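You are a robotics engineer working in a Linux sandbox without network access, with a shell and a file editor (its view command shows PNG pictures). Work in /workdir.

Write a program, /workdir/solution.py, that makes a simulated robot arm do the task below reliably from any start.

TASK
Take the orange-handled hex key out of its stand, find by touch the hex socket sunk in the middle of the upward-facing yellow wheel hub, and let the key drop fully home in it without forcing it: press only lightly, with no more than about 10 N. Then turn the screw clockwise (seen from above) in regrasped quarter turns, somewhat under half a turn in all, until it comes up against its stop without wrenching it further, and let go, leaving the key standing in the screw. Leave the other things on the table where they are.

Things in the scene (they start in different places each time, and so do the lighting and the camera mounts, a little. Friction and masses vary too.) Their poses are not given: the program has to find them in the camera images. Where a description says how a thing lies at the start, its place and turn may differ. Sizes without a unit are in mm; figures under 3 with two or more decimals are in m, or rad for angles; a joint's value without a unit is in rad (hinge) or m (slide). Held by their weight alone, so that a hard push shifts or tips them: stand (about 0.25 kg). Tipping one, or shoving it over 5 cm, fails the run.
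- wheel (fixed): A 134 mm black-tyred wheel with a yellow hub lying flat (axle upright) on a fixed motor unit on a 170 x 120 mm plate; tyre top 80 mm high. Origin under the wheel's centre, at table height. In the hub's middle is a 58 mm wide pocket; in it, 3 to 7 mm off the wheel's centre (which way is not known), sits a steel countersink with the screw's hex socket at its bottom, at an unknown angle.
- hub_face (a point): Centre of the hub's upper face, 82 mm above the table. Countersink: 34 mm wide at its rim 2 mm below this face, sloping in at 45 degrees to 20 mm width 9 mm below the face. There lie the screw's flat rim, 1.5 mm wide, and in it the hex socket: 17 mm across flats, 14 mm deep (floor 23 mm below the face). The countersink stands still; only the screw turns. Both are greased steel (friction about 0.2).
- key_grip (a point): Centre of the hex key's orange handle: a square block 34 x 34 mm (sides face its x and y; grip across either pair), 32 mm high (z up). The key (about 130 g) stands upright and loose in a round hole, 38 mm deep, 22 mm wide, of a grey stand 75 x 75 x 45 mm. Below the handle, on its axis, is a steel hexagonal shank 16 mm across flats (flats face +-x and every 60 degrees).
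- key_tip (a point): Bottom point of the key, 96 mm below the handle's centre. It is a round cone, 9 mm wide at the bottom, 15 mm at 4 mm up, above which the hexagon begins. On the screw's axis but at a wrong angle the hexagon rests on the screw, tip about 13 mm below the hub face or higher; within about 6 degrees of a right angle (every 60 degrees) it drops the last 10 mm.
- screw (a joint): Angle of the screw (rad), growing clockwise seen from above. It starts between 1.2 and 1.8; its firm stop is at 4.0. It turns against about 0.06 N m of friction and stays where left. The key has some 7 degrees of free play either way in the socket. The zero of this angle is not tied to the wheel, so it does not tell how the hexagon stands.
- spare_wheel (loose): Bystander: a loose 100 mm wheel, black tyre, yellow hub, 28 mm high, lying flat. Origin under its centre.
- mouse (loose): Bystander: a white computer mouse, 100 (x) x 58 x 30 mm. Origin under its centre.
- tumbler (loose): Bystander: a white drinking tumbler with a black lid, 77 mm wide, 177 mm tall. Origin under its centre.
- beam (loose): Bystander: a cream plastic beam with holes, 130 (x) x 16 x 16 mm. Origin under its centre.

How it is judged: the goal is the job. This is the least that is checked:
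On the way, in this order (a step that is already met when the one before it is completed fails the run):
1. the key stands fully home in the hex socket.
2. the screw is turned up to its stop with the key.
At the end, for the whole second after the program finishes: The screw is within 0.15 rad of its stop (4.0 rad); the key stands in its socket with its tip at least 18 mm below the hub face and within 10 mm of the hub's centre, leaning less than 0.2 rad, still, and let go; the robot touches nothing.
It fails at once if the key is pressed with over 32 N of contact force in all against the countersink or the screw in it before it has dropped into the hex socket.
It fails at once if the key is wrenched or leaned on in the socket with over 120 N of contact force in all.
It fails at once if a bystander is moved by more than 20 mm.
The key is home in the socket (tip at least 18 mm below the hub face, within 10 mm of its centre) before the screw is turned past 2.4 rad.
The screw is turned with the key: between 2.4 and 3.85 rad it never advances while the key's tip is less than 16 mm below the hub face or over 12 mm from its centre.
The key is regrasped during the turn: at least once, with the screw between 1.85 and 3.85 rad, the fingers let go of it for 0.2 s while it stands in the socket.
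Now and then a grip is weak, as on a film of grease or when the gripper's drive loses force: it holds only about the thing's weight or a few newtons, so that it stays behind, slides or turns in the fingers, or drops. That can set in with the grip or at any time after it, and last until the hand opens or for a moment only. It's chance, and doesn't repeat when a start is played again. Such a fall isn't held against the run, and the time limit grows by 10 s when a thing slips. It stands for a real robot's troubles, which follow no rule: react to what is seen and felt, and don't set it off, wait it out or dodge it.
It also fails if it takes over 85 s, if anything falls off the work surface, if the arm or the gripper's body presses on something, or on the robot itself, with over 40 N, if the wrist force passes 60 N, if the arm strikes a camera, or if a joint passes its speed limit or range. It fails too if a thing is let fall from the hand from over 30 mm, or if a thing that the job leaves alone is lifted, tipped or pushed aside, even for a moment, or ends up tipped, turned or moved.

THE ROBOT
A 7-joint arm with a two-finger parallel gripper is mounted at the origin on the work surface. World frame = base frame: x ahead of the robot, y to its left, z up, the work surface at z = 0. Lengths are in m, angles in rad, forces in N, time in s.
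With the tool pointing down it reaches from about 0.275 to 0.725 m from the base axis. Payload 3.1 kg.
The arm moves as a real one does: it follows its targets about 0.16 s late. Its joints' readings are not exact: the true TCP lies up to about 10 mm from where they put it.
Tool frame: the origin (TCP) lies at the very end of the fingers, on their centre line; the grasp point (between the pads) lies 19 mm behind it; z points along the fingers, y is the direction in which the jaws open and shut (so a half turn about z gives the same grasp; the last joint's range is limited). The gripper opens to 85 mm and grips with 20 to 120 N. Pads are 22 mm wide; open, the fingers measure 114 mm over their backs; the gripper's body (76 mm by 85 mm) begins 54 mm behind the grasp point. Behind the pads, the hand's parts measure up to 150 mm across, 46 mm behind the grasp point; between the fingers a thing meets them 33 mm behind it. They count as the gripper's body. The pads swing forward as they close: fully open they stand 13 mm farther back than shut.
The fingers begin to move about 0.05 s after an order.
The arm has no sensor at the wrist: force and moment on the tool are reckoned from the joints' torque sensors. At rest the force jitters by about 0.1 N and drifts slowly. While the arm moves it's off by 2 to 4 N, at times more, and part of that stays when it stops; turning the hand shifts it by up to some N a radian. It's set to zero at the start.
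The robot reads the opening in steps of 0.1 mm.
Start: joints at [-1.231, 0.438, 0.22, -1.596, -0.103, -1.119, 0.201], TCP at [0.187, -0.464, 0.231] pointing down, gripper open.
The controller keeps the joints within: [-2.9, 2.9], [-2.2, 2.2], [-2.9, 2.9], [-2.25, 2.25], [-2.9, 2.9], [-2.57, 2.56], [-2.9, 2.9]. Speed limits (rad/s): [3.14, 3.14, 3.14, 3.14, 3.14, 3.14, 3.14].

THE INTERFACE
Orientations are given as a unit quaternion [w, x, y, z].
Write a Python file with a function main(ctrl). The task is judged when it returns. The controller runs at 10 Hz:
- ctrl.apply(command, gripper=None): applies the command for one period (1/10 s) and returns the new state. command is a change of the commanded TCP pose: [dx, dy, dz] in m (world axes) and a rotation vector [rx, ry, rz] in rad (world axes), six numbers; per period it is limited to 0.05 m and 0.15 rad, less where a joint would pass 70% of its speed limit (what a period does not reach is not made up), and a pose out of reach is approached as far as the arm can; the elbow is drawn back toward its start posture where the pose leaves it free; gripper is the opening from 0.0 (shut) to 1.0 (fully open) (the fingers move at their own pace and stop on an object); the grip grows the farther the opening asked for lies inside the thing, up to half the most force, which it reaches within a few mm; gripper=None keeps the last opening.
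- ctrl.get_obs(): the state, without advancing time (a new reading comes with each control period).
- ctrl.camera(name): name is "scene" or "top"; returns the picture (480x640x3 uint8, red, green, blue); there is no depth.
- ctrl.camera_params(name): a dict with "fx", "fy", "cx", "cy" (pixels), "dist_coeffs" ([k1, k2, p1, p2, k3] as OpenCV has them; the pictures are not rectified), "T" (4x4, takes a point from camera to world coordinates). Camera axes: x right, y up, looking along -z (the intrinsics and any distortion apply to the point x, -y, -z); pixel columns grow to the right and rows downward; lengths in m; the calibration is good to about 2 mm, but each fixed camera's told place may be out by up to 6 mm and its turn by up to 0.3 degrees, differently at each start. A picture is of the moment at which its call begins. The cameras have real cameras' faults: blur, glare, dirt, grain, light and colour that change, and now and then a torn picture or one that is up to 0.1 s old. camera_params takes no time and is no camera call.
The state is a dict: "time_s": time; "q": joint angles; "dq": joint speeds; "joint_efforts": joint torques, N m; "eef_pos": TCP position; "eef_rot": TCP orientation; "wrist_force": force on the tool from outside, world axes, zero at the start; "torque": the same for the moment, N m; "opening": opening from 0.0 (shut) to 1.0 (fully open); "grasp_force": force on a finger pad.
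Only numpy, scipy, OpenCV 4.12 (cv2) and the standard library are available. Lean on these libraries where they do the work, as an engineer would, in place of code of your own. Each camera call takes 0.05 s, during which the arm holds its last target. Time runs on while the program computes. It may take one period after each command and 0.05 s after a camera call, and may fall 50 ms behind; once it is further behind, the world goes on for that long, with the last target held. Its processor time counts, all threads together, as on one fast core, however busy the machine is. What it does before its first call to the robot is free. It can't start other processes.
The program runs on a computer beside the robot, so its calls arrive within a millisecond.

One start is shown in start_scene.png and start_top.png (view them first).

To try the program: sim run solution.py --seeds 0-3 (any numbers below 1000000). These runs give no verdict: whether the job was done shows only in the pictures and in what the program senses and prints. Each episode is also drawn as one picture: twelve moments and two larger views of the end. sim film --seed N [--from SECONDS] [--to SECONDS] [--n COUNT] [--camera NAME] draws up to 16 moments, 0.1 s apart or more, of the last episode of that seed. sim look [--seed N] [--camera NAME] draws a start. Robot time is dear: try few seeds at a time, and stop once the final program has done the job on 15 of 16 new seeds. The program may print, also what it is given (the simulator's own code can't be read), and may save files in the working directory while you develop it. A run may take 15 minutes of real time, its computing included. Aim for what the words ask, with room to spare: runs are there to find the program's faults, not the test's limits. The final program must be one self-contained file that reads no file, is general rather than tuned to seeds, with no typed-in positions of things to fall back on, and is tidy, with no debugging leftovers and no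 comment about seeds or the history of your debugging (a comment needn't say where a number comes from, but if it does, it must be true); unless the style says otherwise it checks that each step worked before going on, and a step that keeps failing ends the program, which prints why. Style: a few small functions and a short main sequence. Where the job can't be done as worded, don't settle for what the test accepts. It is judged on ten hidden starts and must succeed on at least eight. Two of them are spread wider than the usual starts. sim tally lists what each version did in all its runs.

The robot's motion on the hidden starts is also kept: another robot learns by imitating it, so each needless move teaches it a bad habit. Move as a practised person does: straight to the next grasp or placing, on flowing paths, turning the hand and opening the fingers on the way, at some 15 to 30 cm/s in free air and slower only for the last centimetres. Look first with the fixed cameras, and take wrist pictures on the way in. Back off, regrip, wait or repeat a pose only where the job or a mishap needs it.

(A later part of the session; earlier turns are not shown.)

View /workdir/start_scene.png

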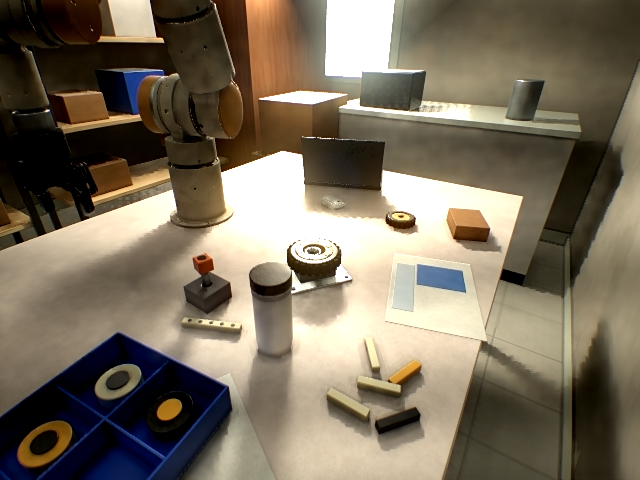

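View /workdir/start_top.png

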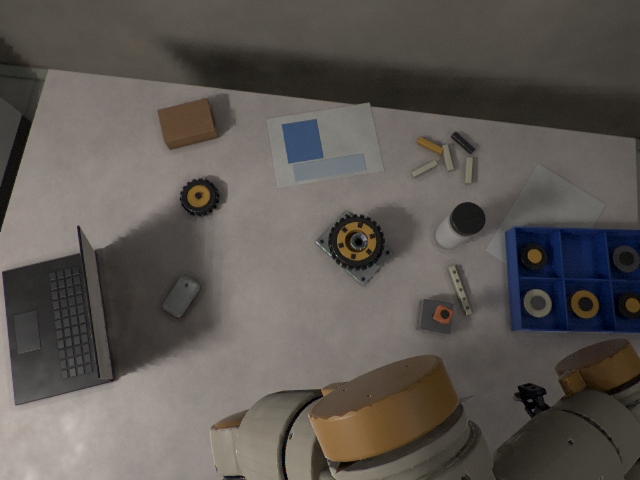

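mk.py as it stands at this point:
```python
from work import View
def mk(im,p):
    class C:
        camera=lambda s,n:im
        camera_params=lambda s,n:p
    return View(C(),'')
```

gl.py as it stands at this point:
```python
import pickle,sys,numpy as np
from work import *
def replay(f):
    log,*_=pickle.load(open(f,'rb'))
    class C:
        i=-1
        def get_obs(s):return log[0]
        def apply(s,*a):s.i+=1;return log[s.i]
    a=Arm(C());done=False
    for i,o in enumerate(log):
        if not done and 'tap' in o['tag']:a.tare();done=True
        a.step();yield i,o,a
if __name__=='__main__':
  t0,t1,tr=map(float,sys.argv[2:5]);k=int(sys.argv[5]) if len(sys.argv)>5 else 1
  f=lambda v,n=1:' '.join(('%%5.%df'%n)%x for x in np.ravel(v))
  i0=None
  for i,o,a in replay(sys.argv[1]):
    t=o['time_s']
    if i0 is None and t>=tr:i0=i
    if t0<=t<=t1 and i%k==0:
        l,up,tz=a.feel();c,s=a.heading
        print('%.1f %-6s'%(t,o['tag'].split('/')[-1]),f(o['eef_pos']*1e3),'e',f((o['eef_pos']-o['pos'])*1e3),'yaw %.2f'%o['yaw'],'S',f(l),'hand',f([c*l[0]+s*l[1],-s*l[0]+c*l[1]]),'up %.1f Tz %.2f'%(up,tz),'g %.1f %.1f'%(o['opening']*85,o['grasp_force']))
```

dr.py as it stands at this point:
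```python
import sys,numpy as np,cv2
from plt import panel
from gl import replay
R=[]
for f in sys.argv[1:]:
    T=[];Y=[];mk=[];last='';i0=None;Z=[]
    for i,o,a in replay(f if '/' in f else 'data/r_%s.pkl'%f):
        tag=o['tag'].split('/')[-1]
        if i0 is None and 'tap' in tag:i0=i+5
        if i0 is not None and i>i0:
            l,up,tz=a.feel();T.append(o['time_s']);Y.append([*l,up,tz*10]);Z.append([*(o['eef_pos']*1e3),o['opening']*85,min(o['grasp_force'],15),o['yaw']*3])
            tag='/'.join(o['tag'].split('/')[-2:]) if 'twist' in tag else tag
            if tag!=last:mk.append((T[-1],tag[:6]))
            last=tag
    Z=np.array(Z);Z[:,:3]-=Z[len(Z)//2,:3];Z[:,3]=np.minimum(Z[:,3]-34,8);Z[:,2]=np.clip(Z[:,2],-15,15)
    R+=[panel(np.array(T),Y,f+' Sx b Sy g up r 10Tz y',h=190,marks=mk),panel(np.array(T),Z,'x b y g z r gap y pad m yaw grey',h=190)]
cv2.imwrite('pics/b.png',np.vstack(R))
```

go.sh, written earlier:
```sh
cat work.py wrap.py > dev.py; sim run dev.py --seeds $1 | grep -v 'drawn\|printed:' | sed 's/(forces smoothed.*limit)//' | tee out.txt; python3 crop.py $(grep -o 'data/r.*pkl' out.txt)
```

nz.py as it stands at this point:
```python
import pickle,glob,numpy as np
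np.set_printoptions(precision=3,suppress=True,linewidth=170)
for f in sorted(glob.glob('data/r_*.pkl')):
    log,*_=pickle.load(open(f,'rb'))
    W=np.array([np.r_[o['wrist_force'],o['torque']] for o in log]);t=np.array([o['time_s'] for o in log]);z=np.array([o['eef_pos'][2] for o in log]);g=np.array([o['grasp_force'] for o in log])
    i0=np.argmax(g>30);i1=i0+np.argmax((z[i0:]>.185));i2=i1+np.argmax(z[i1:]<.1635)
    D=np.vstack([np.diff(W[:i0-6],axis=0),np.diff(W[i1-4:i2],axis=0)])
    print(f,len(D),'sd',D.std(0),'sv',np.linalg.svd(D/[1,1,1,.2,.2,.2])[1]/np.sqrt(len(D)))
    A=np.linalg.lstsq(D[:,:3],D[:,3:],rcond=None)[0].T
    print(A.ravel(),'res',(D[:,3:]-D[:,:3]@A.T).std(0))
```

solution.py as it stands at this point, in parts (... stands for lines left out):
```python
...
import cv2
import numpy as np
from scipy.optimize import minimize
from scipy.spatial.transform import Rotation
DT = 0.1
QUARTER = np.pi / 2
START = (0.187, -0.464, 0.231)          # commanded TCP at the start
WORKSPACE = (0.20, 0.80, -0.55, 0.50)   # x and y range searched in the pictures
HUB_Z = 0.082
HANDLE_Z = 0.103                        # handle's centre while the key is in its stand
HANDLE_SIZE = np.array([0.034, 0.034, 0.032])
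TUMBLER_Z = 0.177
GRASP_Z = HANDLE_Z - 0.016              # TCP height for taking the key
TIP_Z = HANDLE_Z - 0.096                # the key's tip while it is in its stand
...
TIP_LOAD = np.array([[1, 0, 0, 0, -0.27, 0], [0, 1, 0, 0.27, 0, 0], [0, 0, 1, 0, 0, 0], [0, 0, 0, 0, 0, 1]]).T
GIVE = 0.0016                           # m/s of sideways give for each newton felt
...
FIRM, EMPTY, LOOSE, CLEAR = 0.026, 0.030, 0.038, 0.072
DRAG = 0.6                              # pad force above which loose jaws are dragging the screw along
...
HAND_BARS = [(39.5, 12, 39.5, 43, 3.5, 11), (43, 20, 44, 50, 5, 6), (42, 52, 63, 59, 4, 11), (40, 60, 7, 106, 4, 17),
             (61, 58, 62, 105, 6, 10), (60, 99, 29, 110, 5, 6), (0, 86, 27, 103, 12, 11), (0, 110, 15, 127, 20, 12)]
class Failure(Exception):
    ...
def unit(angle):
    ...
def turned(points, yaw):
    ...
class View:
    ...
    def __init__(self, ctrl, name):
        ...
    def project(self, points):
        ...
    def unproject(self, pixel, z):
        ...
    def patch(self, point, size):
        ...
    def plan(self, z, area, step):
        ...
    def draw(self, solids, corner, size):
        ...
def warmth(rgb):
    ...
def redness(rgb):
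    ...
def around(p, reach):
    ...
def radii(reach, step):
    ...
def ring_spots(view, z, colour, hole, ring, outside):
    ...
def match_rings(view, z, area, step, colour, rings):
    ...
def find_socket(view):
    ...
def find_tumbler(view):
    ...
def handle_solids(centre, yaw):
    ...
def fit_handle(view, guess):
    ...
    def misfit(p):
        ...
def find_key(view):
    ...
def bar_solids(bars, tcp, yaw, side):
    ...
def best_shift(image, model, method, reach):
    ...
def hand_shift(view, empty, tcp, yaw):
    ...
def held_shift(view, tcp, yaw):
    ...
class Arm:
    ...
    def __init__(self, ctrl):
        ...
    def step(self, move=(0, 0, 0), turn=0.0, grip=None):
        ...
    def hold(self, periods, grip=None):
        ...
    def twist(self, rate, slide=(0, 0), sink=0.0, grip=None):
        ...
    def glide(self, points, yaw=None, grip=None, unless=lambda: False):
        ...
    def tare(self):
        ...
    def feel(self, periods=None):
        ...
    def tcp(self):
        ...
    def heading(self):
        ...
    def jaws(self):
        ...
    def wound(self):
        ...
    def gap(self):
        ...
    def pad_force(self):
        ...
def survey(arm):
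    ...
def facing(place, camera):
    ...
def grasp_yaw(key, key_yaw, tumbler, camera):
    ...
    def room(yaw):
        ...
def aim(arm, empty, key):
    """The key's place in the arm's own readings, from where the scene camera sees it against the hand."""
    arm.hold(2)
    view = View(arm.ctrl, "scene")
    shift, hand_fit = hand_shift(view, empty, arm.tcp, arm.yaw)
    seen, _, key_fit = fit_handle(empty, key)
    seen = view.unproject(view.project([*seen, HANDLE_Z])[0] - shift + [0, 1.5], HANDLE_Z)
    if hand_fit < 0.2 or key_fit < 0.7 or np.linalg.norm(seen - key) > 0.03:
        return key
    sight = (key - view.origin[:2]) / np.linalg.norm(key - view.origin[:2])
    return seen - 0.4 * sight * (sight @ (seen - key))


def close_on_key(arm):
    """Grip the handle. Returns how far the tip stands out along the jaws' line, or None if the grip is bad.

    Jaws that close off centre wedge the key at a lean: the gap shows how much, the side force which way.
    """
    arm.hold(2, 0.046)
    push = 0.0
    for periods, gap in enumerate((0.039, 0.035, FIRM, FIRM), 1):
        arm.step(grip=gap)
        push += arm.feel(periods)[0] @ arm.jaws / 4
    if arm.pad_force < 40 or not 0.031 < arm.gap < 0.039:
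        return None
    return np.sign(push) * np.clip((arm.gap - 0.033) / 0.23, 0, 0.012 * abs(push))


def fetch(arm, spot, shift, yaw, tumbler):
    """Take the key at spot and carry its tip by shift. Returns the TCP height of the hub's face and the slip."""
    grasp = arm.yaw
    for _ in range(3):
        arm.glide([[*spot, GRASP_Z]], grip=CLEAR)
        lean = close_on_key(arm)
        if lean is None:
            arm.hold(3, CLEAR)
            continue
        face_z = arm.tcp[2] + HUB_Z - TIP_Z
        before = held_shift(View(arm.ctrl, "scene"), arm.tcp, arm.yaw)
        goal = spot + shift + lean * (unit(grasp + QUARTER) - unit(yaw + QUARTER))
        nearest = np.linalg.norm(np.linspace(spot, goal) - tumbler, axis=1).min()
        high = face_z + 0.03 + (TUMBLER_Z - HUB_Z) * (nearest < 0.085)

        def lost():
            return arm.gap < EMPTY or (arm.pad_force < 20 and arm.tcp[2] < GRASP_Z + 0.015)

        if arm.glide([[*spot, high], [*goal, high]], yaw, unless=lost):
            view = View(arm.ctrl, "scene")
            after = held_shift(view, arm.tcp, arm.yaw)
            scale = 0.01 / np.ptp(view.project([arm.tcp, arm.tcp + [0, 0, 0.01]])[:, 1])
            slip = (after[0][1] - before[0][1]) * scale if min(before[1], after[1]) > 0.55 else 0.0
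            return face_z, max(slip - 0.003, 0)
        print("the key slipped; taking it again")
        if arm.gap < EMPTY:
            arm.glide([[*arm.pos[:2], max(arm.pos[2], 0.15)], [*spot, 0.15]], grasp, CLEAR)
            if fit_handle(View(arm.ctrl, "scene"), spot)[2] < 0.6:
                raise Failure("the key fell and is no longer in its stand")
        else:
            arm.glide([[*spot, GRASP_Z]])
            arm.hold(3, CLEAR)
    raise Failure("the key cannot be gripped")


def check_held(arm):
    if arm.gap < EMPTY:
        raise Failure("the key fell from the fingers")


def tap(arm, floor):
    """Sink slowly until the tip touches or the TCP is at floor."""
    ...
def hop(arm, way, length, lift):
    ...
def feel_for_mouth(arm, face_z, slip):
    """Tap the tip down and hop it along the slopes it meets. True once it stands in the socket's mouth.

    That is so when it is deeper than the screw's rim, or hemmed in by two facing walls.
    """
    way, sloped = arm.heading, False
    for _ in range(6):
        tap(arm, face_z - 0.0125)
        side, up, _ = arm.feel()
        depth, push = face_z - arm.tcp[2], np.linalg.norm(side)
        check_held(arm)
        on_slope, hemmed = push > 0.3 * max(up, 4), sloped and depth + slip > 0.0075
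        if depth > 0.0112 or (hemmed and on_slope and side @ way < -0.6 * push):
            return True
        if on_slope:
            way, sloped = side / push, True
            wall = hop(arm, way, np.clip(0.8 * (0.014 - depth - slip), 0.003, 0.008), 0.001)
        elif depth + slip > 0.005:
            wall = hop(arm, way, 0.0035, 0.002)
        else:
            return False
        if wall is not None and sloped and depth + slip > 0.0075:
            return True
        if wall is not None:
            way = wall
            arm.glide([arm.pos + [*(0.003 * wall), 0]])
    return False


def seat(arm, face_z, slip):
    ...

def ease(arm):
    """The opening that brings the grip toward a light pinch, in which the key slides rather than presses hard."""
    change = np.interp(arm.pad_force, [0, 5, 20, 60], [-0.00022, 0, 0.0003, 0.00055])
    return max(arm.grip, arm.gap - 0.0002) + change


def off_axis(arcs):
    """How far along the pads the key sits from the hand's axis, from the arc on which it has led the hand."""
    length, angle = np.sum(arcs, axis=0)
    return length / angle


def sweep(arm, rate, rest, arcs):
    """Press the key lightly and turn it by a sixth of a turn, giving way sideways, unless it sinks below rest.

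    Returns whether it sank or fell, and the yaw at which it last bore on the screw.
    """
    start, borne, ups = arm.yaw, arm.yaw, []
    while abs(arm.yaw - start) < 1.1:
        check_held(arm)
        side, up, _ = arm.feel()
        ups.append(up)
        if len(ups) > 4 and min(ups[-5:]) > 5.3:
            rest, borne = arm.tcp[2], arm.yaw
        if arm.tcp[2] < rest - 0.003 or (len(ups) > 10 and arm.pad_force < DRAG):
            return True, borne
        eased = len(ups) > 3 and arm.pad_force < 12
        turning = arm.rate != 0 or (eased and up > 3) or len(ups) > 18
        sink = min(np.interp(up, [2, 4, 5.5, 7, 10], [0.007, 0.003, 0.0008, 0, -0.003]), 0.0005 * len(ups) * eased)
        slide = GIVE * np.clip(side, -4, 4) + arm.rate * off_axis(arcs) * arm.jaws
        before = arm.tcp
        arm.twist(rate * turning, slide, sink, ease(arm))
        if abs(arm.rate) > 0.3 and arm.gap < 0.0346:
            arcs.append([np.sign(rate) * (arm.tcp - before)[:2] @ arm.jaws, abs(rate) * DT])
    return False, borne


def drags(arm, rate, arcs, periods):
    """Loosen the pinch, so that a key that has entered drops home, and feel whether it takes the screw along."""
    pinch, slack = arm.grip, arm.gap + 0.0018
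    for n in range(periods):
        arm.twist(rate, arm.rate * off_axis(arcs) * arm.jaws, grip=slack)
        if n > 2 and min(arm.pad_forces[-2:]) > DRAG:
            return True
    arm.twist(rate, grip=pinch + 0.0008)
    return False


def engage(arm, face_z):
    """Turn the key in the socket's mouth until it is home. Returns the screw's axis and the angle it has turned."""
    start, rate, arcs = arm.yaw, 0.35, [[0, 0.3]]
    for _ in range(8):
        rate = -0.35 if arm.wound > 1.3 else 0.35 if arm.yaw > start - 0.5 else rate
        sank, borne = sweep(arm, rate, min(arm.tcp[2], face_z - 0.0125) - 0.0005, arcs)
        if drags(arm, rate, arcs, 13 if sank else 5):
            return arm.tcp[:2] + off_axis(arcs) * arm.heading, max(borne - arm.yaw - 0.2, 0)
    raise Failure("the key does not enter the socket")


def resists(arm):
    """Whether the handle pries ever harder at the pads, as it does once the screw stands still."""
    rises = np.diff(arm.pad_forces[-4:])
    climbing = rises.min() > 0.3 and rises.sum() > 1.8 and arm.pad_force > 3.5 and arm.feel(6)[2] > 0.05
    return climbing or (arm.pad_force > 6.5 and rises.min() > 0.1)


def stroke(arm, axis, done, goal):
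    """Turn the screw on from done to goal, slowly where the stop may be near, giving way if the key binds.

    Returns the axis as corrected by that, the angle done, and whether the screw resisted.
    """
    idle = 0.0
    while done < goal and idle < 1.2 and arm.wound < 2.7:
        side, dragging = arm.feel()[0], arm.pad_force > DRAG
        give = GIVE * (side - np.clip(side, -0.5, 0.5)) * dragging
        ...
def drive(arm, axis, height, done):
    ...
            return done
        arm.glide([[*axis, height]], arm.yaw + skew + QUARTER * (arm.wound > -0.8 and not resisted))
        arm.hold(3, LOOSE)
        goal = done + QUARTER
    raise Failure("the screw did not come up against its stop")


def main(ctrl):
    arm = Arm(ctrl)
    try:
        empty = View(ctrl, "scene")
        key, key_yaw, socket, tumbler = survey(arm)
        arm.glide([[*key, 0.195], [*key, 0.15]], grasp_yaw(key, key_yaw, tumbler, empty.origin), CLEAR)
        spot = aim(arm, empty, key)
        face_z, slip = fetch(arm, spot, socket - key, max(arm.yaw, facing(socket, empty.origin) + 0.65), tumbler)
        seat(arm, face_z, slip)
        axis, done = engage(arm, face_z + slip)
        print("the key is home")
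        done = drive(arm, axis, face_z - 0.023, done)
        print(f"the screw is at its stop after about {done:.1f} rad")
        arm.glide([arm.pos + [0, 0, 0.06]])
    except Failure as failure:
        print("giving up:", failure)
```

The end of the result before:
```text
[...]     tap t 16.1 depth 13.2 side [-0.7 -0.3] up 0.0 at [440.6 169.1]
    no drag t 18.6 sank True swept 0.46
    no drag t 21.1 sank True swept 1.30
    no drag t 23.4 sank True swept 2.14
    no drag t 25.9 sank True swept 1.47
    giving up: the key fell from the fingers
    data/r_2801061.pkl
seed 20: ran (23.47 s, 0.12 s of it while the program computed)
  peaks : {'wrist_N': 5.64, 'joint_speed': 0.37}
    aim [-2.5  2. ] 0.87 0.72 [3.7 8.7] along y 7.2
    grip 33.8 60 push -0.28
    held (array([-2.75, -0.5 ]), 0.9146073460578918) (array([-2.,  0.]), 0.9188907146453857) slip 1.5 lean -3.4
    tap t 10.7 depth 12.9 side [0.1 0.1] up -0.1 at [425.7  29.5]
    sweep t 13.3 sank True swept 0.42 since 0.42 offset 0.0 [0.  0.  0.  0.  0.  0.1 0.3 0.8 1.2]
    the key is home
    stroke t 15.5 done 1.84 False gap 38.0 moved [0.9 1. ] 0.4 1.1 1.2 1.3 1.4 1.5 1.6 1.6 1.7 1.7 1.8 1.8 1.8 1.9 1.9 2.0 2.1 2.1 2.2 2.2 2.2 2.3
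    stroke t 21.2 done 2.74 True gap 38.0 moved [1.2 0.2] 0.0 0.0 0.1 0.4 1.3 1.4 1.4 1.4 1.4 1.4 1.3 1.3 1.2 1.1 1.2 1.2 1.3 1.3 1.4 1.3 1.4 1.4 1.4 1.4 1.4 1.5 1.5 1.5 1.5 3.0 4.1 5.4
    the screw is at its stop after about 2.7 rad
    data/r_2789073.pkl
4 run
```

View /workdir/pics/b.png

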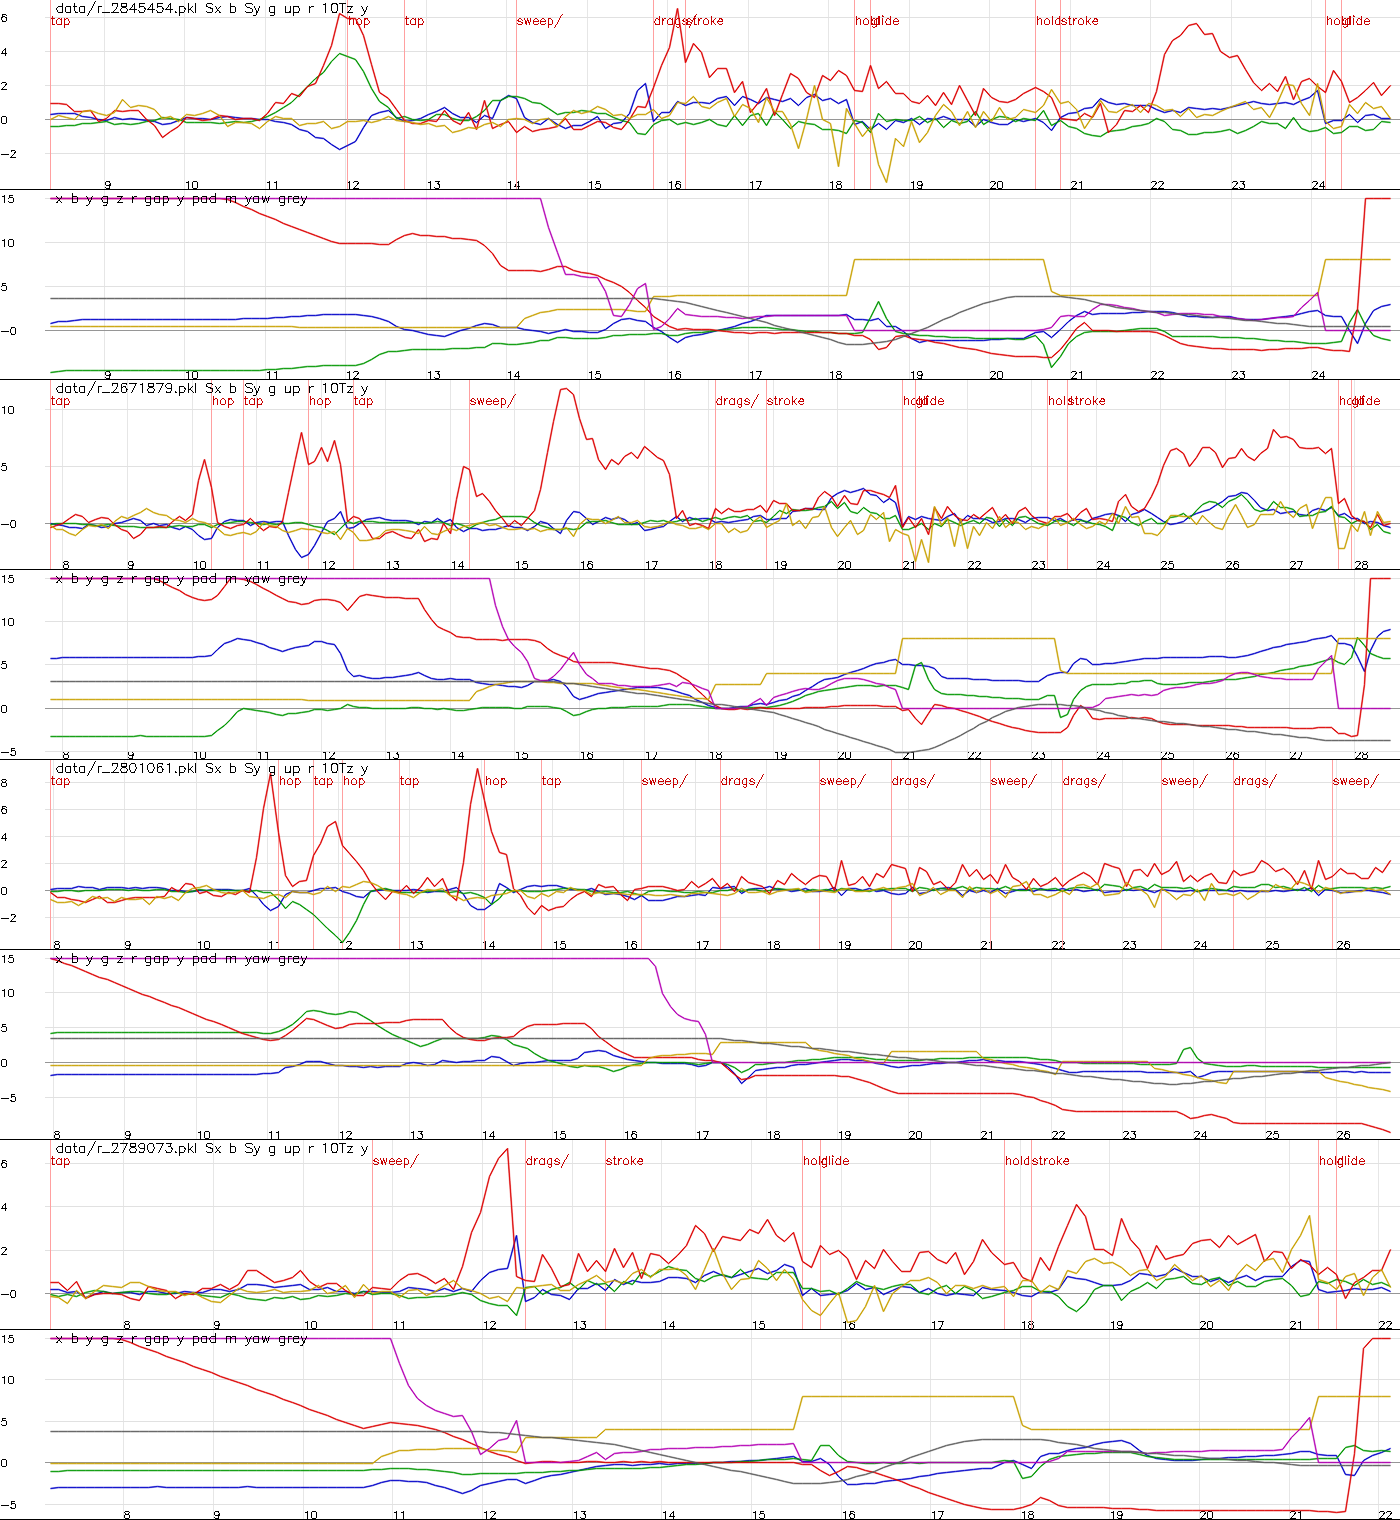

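```bash
cd /workdir && cp work.py work_v17.py && python3 - <<'E'
s=open('work.py').read()
s=s[:s.index('def main(')]+'''
def main(ctrl):
    arm = Arm(ctrl)
    empty = View(ctrl, "scene")
    key, key_yaw, socket, tumbler = survey(arm)
    arm.glide([[*key, 0.195], [*key, 0.15]], grasp_yaw(key, key_yaw, tumbler, empty.origin), CLEAR)
    spot = aim(arm, empty, key); y0=arm.yaw; j=arm.jaws
    arm.glide([[*spot, GRASP_Z]], grip=CLEAR)
    def go(tag,dy=0,dz=0,da=0):
        arm.glide([[*(spot+dy*j), GRASP_Z+dz]], y0+da, 0.056); print(tag,end=' '); close_on_key(arm); arm.hold(2); print('   ->%.1f'%(arm.gap*1e3), np.round(arm.feel(6)[0]@j,1)); arm.hold(1,0.056)
    go('first'); go('again'); go('y+4',0.004); go('y-4',-0.004); go('y0'); go('deep',dz=-0.005); go('deep y+4',0.004,-0.005); go('deep y-4',-0.004,-0.005);go('deep y0',0,-0.005); go('a+.08',da=0.08); go('a+.08 again',da=0.08)
'''
open('ex2.py','w').write(s)
E
sim run ex2.py --seeds 18 | grep -v drawn;  sim run ex2.py --seeds 14 | grep -v drawn
```

```text
seed 18: ran (19.78 s, 0.13 s of it while the program computed)
  peaks (forces smoothed over 0.04 s; joint_speed as a share of its limit): {'wrist_N': 8.05, 'joint_speed': 0.27}
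  printed:
    aim [1.25 2.  ] 0.51 0.81 [ 2.2 -1.2] along y -1.8
    first grip 34.6 60 push -1.62
       ->34.6 -1.6
    again grip 34.6 60 push -1.37
       ->34.6 -2.7
    y+4 grip 35.6 59 push -2.43
       ->35.6 -2.4
    y-4 grip 33.5 59 push 0.20
       ->33.5 1.2
    y0 grip 34.2 60 push -0.15
       ->34.2 -0.5
    deep grip 34.1 58 push -0.86
       ->34.1 -2.1
    deep y+4 grip 35.1 58 push -0.61
       ->35.1 -1.2
    deep y-4 grip 33.2 59 push 0.11
       ->33.7 -0.5
    deep y0 grip 33.4 59 push -0.83
       ->33.4 -1.6
    a+.08 grip 33.7 59 push -1.02
       ->33.7 -2.2
    a+.08 again grip 33.6 59 push -1.01
       ->33.6 -2.1
1 run
seed 14: ran (20.55 s, 0.1 s of it while the program computed)
  peaks (forces smoothed over 0.04 s; joint_speed as a share of its limit): {'wrist_N': 8.99, 'joint_speed': 0.28}
  printed:
    aim [-1.75 -0.5 ] 0.68 0.89 [ 3.8 -2.1] along y -4.3
    first grip 34.7 60 push -1.63
       ->34.7 -1.8
    again grip 34.7 60 push -0.98
       ->34.7 -2.3
    y+4 grip 35.9 59 push -2.96
       ->35.9 -3.0
    y-4 grip 33.4 60 push -0.50
       ->33.4 -1.6
    y0 grip 34.2 60 push -0.55
       ->34.2 -1.2
    deep grip 34.1 59 push -0.97
       ->34.1 -1.9
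    deep y+4 grip 35.1 58 push -1.44
       ->35.1 -1.9
    deep y-4 grip 33.3 59 push -0.06
       ->33.1 0.0
    deep y0 grip 33.5 59 push -0.69
       ->33.5 -1.2
    a+.08 grip 33.3 60 push -0.83
       ->33.3 -1.8
    a+.08 again grip 33.3 60 push -0.50
       ->33.3 -1.6
1 run
```

```bash
cd /workdir && cat > bias.py <<'E'
import glob,pickle,numpy as np
from work import *
from mk import mk
from gl import replay
for f in sorted(glob.glob('data/r_*.pkl')):
    log,pics,P,notes=pickle.load(open(f,'rb'))
    sc=[(float(k.split('@')[1]),v) for k,v in pics.items() if k.startswith('scene@')];tp=[v for k,v in pics.items() if k.startswith('top')]
    ic=[i for i,o in enumerate(log) if 'close_on' in o['tag']]
    if len(ic)<4 or not any('tap' in o['tag'] for o in log):continue
    empty=mk(sc[0][1][0],P['scene']);key=find_key(mk(tp[0][0],P['top']))[0]
    c=log[ic[3]];yaw=c['yaw'];j=unit(yaw+QUARTER);sight=key-empty.origin[:2];sight/=np.linalg.norm(sight)
    v=mk(sc[1][1][0],P['scene']);o=sc[1][1][1]
    sh,hf=hand_shift(v,empty,o['eef_pos'],yaw);seen,_,kf=fit_handle(empty,key)
    est=v.unproject(v.project([*seen,HANDLE_Z])[0]-sh+[0,1.5],HANDLE_Z)
    v2=mk(sc[2][1][0],P['scene']);o2=sc[2][1][1];hs,fit=held_shift(v2,o2['eef_pos'],yaw)
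    pix=v2.project(o2['eef_pos']+[0,0,.016])[0]+hs
    moved=(v2.unproject(pix,HANDLE_Z)-seen)@j
    F=[];G=[];pf=[]
    for i,o,a in replay(f):
        if i==ic[3]:pf=[a.feel(k)[0]@j for k in (1,2,3,4)]
        if ('engage' in o['tag']) and o['opening']*85>34.5 and o['grasp_force']>1 and len(F)<25 and 'drags' not in o['tag']:F.append(a.feel()[0]@unit(o['yaw']+QUARTER))
    print(f[7:14],'gap %.1f |D| %.1f'%(c['opening']*85,(c['opening']*85-33.1)/.29),'cos %.2f'%(j@sight),'est %5.1f tcp %5.1f'%((est-key)@j*1e3,(c['eef_pos'][:2]-key)@j*1e3),'fit %.2f %.2f'%(hf,kf),'moved %5.1f'%(moved*1e3),'push',np.round(pf,1),'hubF %.1f (%d)'%(np.mean(F) if F else 0,len(F)))
E
python3 bias.py
```

```text
2475893 gap 35.7 |D| 9.0 cos 0.93 est  -2.5 tcp  -0.4 fit 0.76 0.93 moved   1.8 push [-0.4  0.6 -0.5 -0.3] hubF 0.0 (0)
2534949 gap 35.4 |D| 7.9 cos 0.89 est  -0.9 tcp   2.5 fit 0.82 0.89 moved   1.4 push [-0.8 -0.9 -1.  -0.9] hubF 0.0 (0)
2539520 gap 35.8 |D| 9.4 cos 0.96 est  -2.6 tcp  -0.9 fit 0.80 0.92 moved   4.6 push [-0.4  0.2 -0.3 -0.4] hubF -0.6 (25)
2564866 gap 35.4 |D| 7.9 cos 0.82 est  -6.4 tcp  -4.7 fit 0.79 0.90 moved   2.6 push [-1.1 -1.4 -2.  -1.8] hubF -0.3 (25)
2568992 gap 35.6 |D| 8.6 cos 0.95 est   0.8 tcp   1.3 fit 0.44 0.90 moved   2.5 push [-0.7 -0.7 -0.7 -0.6] hubF 0.3 (25)
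2574431 gap 35.4 |D| 7.9 cos 0.91 est  11.8 tcp   9.5 fit 0.70 0.90 moved   1.0 push [ 0.1  0.3 -0.8 -0.9] hubF 0.7 (1)
2661212 gap 35.8 |D| 9.4 cos 0.98 est  -4.2 tcp  -1.8 fit 0.83 0.94 moved   6.0 push [-0.1 -0.4 -0.2 -0.3] hubF -0.4 (17)
2671879 gap 35.8 |D| 9.4 cos 0.76 est  -2.8 tcp  -0.5 fit 0.51 0.81 moved   2.8 push [-0.6 -1.  -1.4 -1.4] hubF 0.1 (25)
2776881 gap 36.0 |D| 10.1 cos 0.99 est  -4.6 tcp  -2.4 fit 0.69 0.89 moved   7.5 push [-0.3  0.2 -0.4 -0.2] hubF -0.2 (25)
2784861 gap 35.7 |D| 9.0 cos 0.98 est   5.5 tcp   3.6 fit 0.83 0.87 moved   2.5 push [-0.3 -0.5 -0.4 -0.5] hubF 0.0 (25)
2789073 gap 35.4 |D| 7.9 cos 0.89 est   6.3 tcp   6.5 fit 0.87 0.72 moved   2.8 push [-0.4 -0.5 -0.6 -0. ] hubF -0.6 (15)
2801061 gap 35.3 |D| 7.6 cos 0.86 est  -1.1 tcp  -0.6 fit 0.32 0.94 moved  -1.2 push [-1.1 -1.  -0.9 -1.1] hubF 0.4 (9)
2808206 gap 35.4 |D| 7.9 cos 0.91 est   0.8 tcp   1.4 fit 0.61 0.89 moved   3.7 push [-0.8 -0.8 -0.7 -0.7] hubF -0.6 (17)
2833400 gap 35.3 |D| 7.6 cos 0.89 est   4.9 tcp   4.5 fit 0.58 0.91 moved  -2.4 push [-0.  -0.1 -0.3 -0.9] hubF 0.0 (0)
2836532 gap 35.3 |D| 7.6 cos 0.17 est  -5.5 tcp  -5.0 fit 0.68 0.74 moved   2.6 push [ 0.4  0.3  0.1 -0.5] hubF 0.0 (0)
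2845454 gap 35.6 |D| 8.6 cos 0.92 est -13.8 tcp  -9.3 fit 0.74 0.91 moved   5.3 push [ 0.4 -0.2 -0.3 -0.6] hubF 0.0 (16)
```

```bash
cd /workdir && python3 - <<'E'
s=open('work.py').read()
def rep(a,b):
    global s
    assert a in s,a
    s=s.replace(a,b)
def block(a,b,new):
    global s
    i=s.index(a);j=s.index(b,i) if b else len(s);s=s[:i]+new+s[j:]
rep("- shift + [0, 1.5]","- shift + [0, 2]")
rep("seen - 0.4 * sight","seen - 0.1 * sight")
block("def close_on_key(","def fetch(",'''def close_on_key(arm):
    """Grip the handle firmly. False if the fingers do not stop on it with full force."""
    for gap in (0.046, 0.046, 0.039, 0.035, FIRM, FIRM):
        arm.step(grip=gap)
    print("grip %.1f %.0f" % (arm.gap * 1e3, arm.pad_force)) #D
    return arm.pad_force > 40 and EMPTY < arm.gap < 0.039


''')
rep('''        lean = close_on_key(arm)
        if lean is None:''','''        if not close_on_key(arm):''')
rep("        goal = spot + shift + lean * (unit(grasp + QUARTER) - unit(yaw + QUARTER))\n","")
rep("    grasp = arm.yaw\n","    grasp, goal = arm.yaw, spot + shift\n")
rep('''"slip %.1f lean %.1f" % (slip * 1e3, lean * 1e3))''','''"slip %.1f" % (slip * 1e3))''')
block("def ease(","def off_axis(",'''def press(arm, rate, offset):
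    """One period of pressing lightly and giving way sideways, turning about a key offset along the pads.

    The grip is eased to a pinch in which the key slides rather than presses hard, but only while the key
    is supported. Returns whether the key bears on something level.
    """
    if arm.gap < EMPTY:
        raise Failure("the key fell from the fingers")
    side, up, _ = arm.feel()
    ease = np.interp(arm.pad_force, [0, 3, 5, 20, 40, 60], [-0.5, -0.2, 0, 0.3, 0.3, 0]) / 1000
    if up < 2.5 and arm.pad_force < 20:
        ease = min(ease, 0)
    sink = np.interp(up, [2, 4, 5.5, 7, 10], [0.007, 0.003, 0.0008, 0, -0.003])
    if arm.pad_force > 8:
        sink = np.interp(up, [2, 4, 8], [0.003, 0, -0.003])
    slide = GIVE * np.clip(side, -4, 4) + arm.rate * offset * arm.jaws
    arm.twist(rate, slide, sink, max(arm.grip, arm.gap - 0.0002) + ease)
    return up > 4.5 and np.linalg.norm(side) < 0.5 * up


def settle(arm, floor):
    """Press until the key stands straight in a light pinch and bears on the screw. True if it sinks to floor."""
    for _ in range(40):
        bears = press(arm, arm.rate, 0)
        if arm.tcp[2] < floor:
            return True
        if bears and 3.5 < arm.pad_force < 8 and arm.gap < 0.0345:
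            break
    return False


''')
rep('''    if arm.gap < EMPTY:
        raise Failure("the key fell from the fingers")
    side, up''','''    check_held(arm)
    side, up''')
block("def sweep(","def drags(",'''def sweep(arm, rate, arcs):
    """Turn the pressed key by a sixth of a turn. If it sinks, returns the yaw at which it last bore on the screw."""
    start, bearing = arm.yaw, []
    rest, borne = arm.tcp[2], arm.yaw
    while abs(arm.yaw - start) < 1.1:
        before = arm.tcp
        bearing.append(press(arm, rate, off_axis(arcs)))
        if len(bearing) > 3:
            arcs.append([np.sign(arm.rate) * (arm.tcp - before)[:2] @ arm.jaws, abs(arm.rate) * DT])
        if all(bearing[-5:]) and arm.feel()[1] > 5.3:
            rest, borne = arm.tcp[2], arm.yaw
        if arm.tcp[2] < rest - 0.0033:
            return borne
    return None


''')
block("def engage(","def resists(",'''def engage(arm, face_z):
    """Turn the key in the socket's mouth until it is home. Returns the screw's axis and the angle it has turned.

    A key that has not entered may topple out of loose jaws, so they are loosened only after it has
    sunk, or after a lapse of the pinch in which it may have fallen home by itself.
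    """
    start, rate, arcs = arm.yaw, 0.35, [[0, 0.3]]
    for _ in range(8):
        rate = -0.35 if arm.wound > 1.3 else 0.35 if arm.yaw > start - 0.5 else rate
        begun, since = arm.yaw, len(arm.pad_forces)
        sank = settle(arm, min(arm.tcp[2] - 0.005, face_z - 0.0175))
        print("settled t %.1f %s depth %.1f" % (arm.obs["time_s"], sank, (face_z - arm.tcp[2]) * 1e3)) #D
        entry = begun if sank else sweep(arm, rate, arcs)
        if entry is None and min(arm.pad_forces[since:]) < DRAG:
            entry = begun
        print("sweep t %.1f entry %s swept %.2f offset %.1f minpad %.1f" % (arm.obs["time_s"], entry and round(entry - arm.yaw, 2), start - arm.yaw, off_axis(arcs) * 1e3, min(arm.pad_forces[since:]))) #D
        if entry is not None and drags(arm, rate, arcs):
            return arm.tcp[:2] + off_axis(arcs) * arm.heading, max(entry - arm.yaw - 0.2, 0)
    raise Failure("the key does not enter the socket")


''')
rep("def drags(arm, rate, arcs, periods):","def drags(arm, rate, arcs):")
rep("for n in range(periods):\n        arm.twist(rate, arm.rate","for n in range(13):\n        arm.twist(rate, arm.rate")
open('work.py','w').write(s)
E
sh go.sh 19-22; python3 dr.py $(grep -o 'data/r.*pkl' out.txt)
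```

View /workdir/pics/b.png

```text
seed 19: ran (33.38 s, 0.18 s of it while the program computed)
  peaks : {'wrist_N': 7.69, 'joint_speed': 0.36}
    aim [-3.5   0.25] 0.32 0.94 [ 0.8 -2.9] along y -2.8
    grip 33.3 60
    held (array([-3.25, -1.  ]), 0.9380936026573181) (array([-2. , -1.5]), 0.9150641560554504) slip -1.6
    tap t 11.3 depth 12.4 side [-1.  -2.7] up 3.4 at [442.2 172.7]
    settled t 12.7 False depth 14.5
    sweep t 16.0 entry None swept 1.12 offset 3.2 minpad 2.1
    settled t 16.1 False depth 19.1
    sweep t 19.3 entry None swept 2.28 offset 4.7 minpad 4.9
    settled t 19.4 False depth 19.7
    sweep t 21.2 entry -0.45 swept 1.85 offset 4.6 minpad 3.9
    the key is home
    stroke t 25.0 done 1.07 False gap 38.4 moved [ 1. -0.] 0.0 0.0 0.0 0.0 0.1 0.2 0.0 0.0 0.0 0.0 0.0 0.0 0.0 0.0 0.0 0.0 0.1 0.1 1.1 1.2 1.3 1.4 1.5 1.7 1.8 2.0 2.0 4.3 6.8 4.9 7.0 0.9 0.0 0.0
    stroke t 29.4 done 1.22 True gap 38.7 moved [-0.  -0.2] 0.1 0.4 0.0 0.0 0.0 0.0 0.0 0.0 0.0 0.0 0.0 0.0 0.1 0.1 0.5 1.3 3.0 5.4
    stroke t 31.1 done 1.48 True gap 39.6 moved [-0.  0.] 17.1 12.9 9.3 0.1 1.1 2.8 4.5
    the screw is at its stop after about 1.5 rad
    data/r_2801061.pkl
seed 20: ran (30.43 s, 0.18 s of it while the program computed)
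  peaks : {'wrist_N': 12.03, 'joint_speed': 0.37}
    aim [-2.5  2. ] 0.87 0.72 [4.9 7.2] along y 5.4
    grip 33.8 60
    the key slipped; taking it again
    grip 33.2 60
    the key slipped; taking it again
    grip 33.2 60
    held (array([-3.25, -0.25]), 0.9336571097373962) (array([-2.25,  0.  ]), 0.9135053753852844) slip 0.7
    tap t 14.3 depth 10.5 side [-0.8  0.4] up 6.1 at [428.5  30.9]
    wall None
    tap t 15.6 depth 10.1 side [ 1. -2.] up 6.0 at [429.3  33.8]
    wall None
    tap t 17.9 depth 12.9 side [ 0.8 -1.1] up 1.2 at [432.   31.5]
    settled t 18.8 False depth 14.4
    sweep t 20.2 entry 0.38 swept 0.46 offset -1.4 minpad 3.5
    the key is home
    stroke t 22.7 done 1.87 False gap 38.0 moved [-0.1  0.1] 0.3 1.1 1.2 1.2 1.1 1.2 1.1 1.1 1.1 1.2 1.2 1.2 1.2 1.2 1.3 1.2 1.3 1.3 1.3 1.3 1.4
    stroke t 28.2 done 2.63 True gap 38.0 moved [-0.2  1.1] 0.0 0.0 0.0 0.1 0.2 1.1 1.1 1.1 1.2 1.2 1.2 1.2 1.4 1.5 1.9 2.1 2.3 2.3 2.4 2.3 2.3 2.2 2.2 2.1 2.1 2.1 3.4 4.4 5.3
    the screw is at its stop after about 2.6 rad
    data/r_2789073.pkl
seed 21: ran (27.22 s, 0.17 s of it while the program computed)
  peaks : {'wrist_N': 7.88, 'joint_speed': 0.37}
    aim [-3. -1.] 0.56 0.83 [-0.5 -1.8] along y 0.1
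    grip 33.6 60
    held (array([-4.75, -2.5 ]), 0.7517164349555969) (array([-3.25, -2.25]), 0.9588907957077026) slip 0.8
    tap t 12.0 depth 11.3 side [0.1 1.1] up 1.0 at [503.7 162.8]
    settled t 15.8 False depth 15.0
    sweep t 17.1 entry 0.28 swept 0.42 offset -2.0 minpad 3.5
    the key is home
    stroke t 19.9 done 1.88 False gap 38.0 moved [ 2.1 -2.2] 0.0 0.3 1.4 1.6 1.7 1.8 2.1 2.3 2.4 2.4 2.2 2.1 2.0 1.8 1.7 1.6 1.4 1.4 1.4 1.4 1.4 1.5 1.5
    stroke t 25.0 done 2.49 True gap 38.0 moved [ 0.7 -1.4] 0.0 0.0 0.0 0.0 0.1 0.5 1.5 1.7 1.9 2.1 2.2 2.3 2.3 2.4 2.3 2.3 2.0 1.9 1.9 1.9 1.9 1.9 2.9 4.0 5.2
    the screw is at its stop after about 2.5 rad
    data/r_2783729.pkl
seed 22: ran (37.23 s, 0.13 s of it while the program computed)
  peaks : {'wrist_N': 7.46, 'joint_speed': 0.39}
    aim [-2.5 -0.5] 0.09 0.83 [14.6 -5.4] along y -15.5
    grip 35.2 60
    held (array([-2.25, -2.75]), 0.5482302904129028) (array([-2. , -0.5]), 0.9225934147834778) slip 0.0
    tap t 10.6 depth 8.1 side [-1.8  0.7] up 8.3 at [628.3  75. ]
    wall None
    tap t 12.2 depth 8.5 side [-2.8  0.1] up 7.5 at [629.8  78. ]
    wall None
    tap t 14.6 depth 12.3 side [-0.5  0.7] up 7.1 at [625.6  78.4]
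    settled t 18.6 False depth 13.4
    sweep t 20.4 entry 0.49 swept 0.60 offset 0.1 minpad 2.3
    the key is home
    stroke t 23.1 done 1.91 False gap 38.0 moved [1.9 3.4] 0.1 1.1 1.5 1.6 1.8 1.9 2.1 2.5 2.8 3.1 3.4 3.7 4.1 4.2 4.2 4.3 4.2 4.0
    stroke t 31.2 done 3.50 False gap 38.0 moved [3.  1.7] 3.8 4.2 3.8 4.1 4.2 4.0 3.7 3.3 2.7 2.0 1.9 1.8 1.7 1.6 1.5 1.4 1.3 1.2 1.2 1.3 1.4 1.5 1.5 1.6 1.6 1.7 1.7 1.7 1.7 1.8 1.8 1.8 1.9 2.0 2.0 2.0 2.0 2.0 2.0 2.0 2.1 2.1 2.2 2.2 2.3 2.3 2.3 2.3 2.3 2.3 2.4 2.4 2.3 2.2 2.2 2.1
    stroke t 35.0 done 3.81 True gap 38.0 moved [ 0.5 -0.2] 0.7 0.8 0.8 0.7 1.0 1.5 1.9 2.1 2.1 2.5 3.4 4.1
    the screw is at its stop after about 3.8 rad
    data/r_2510355.pkl
4 run
```

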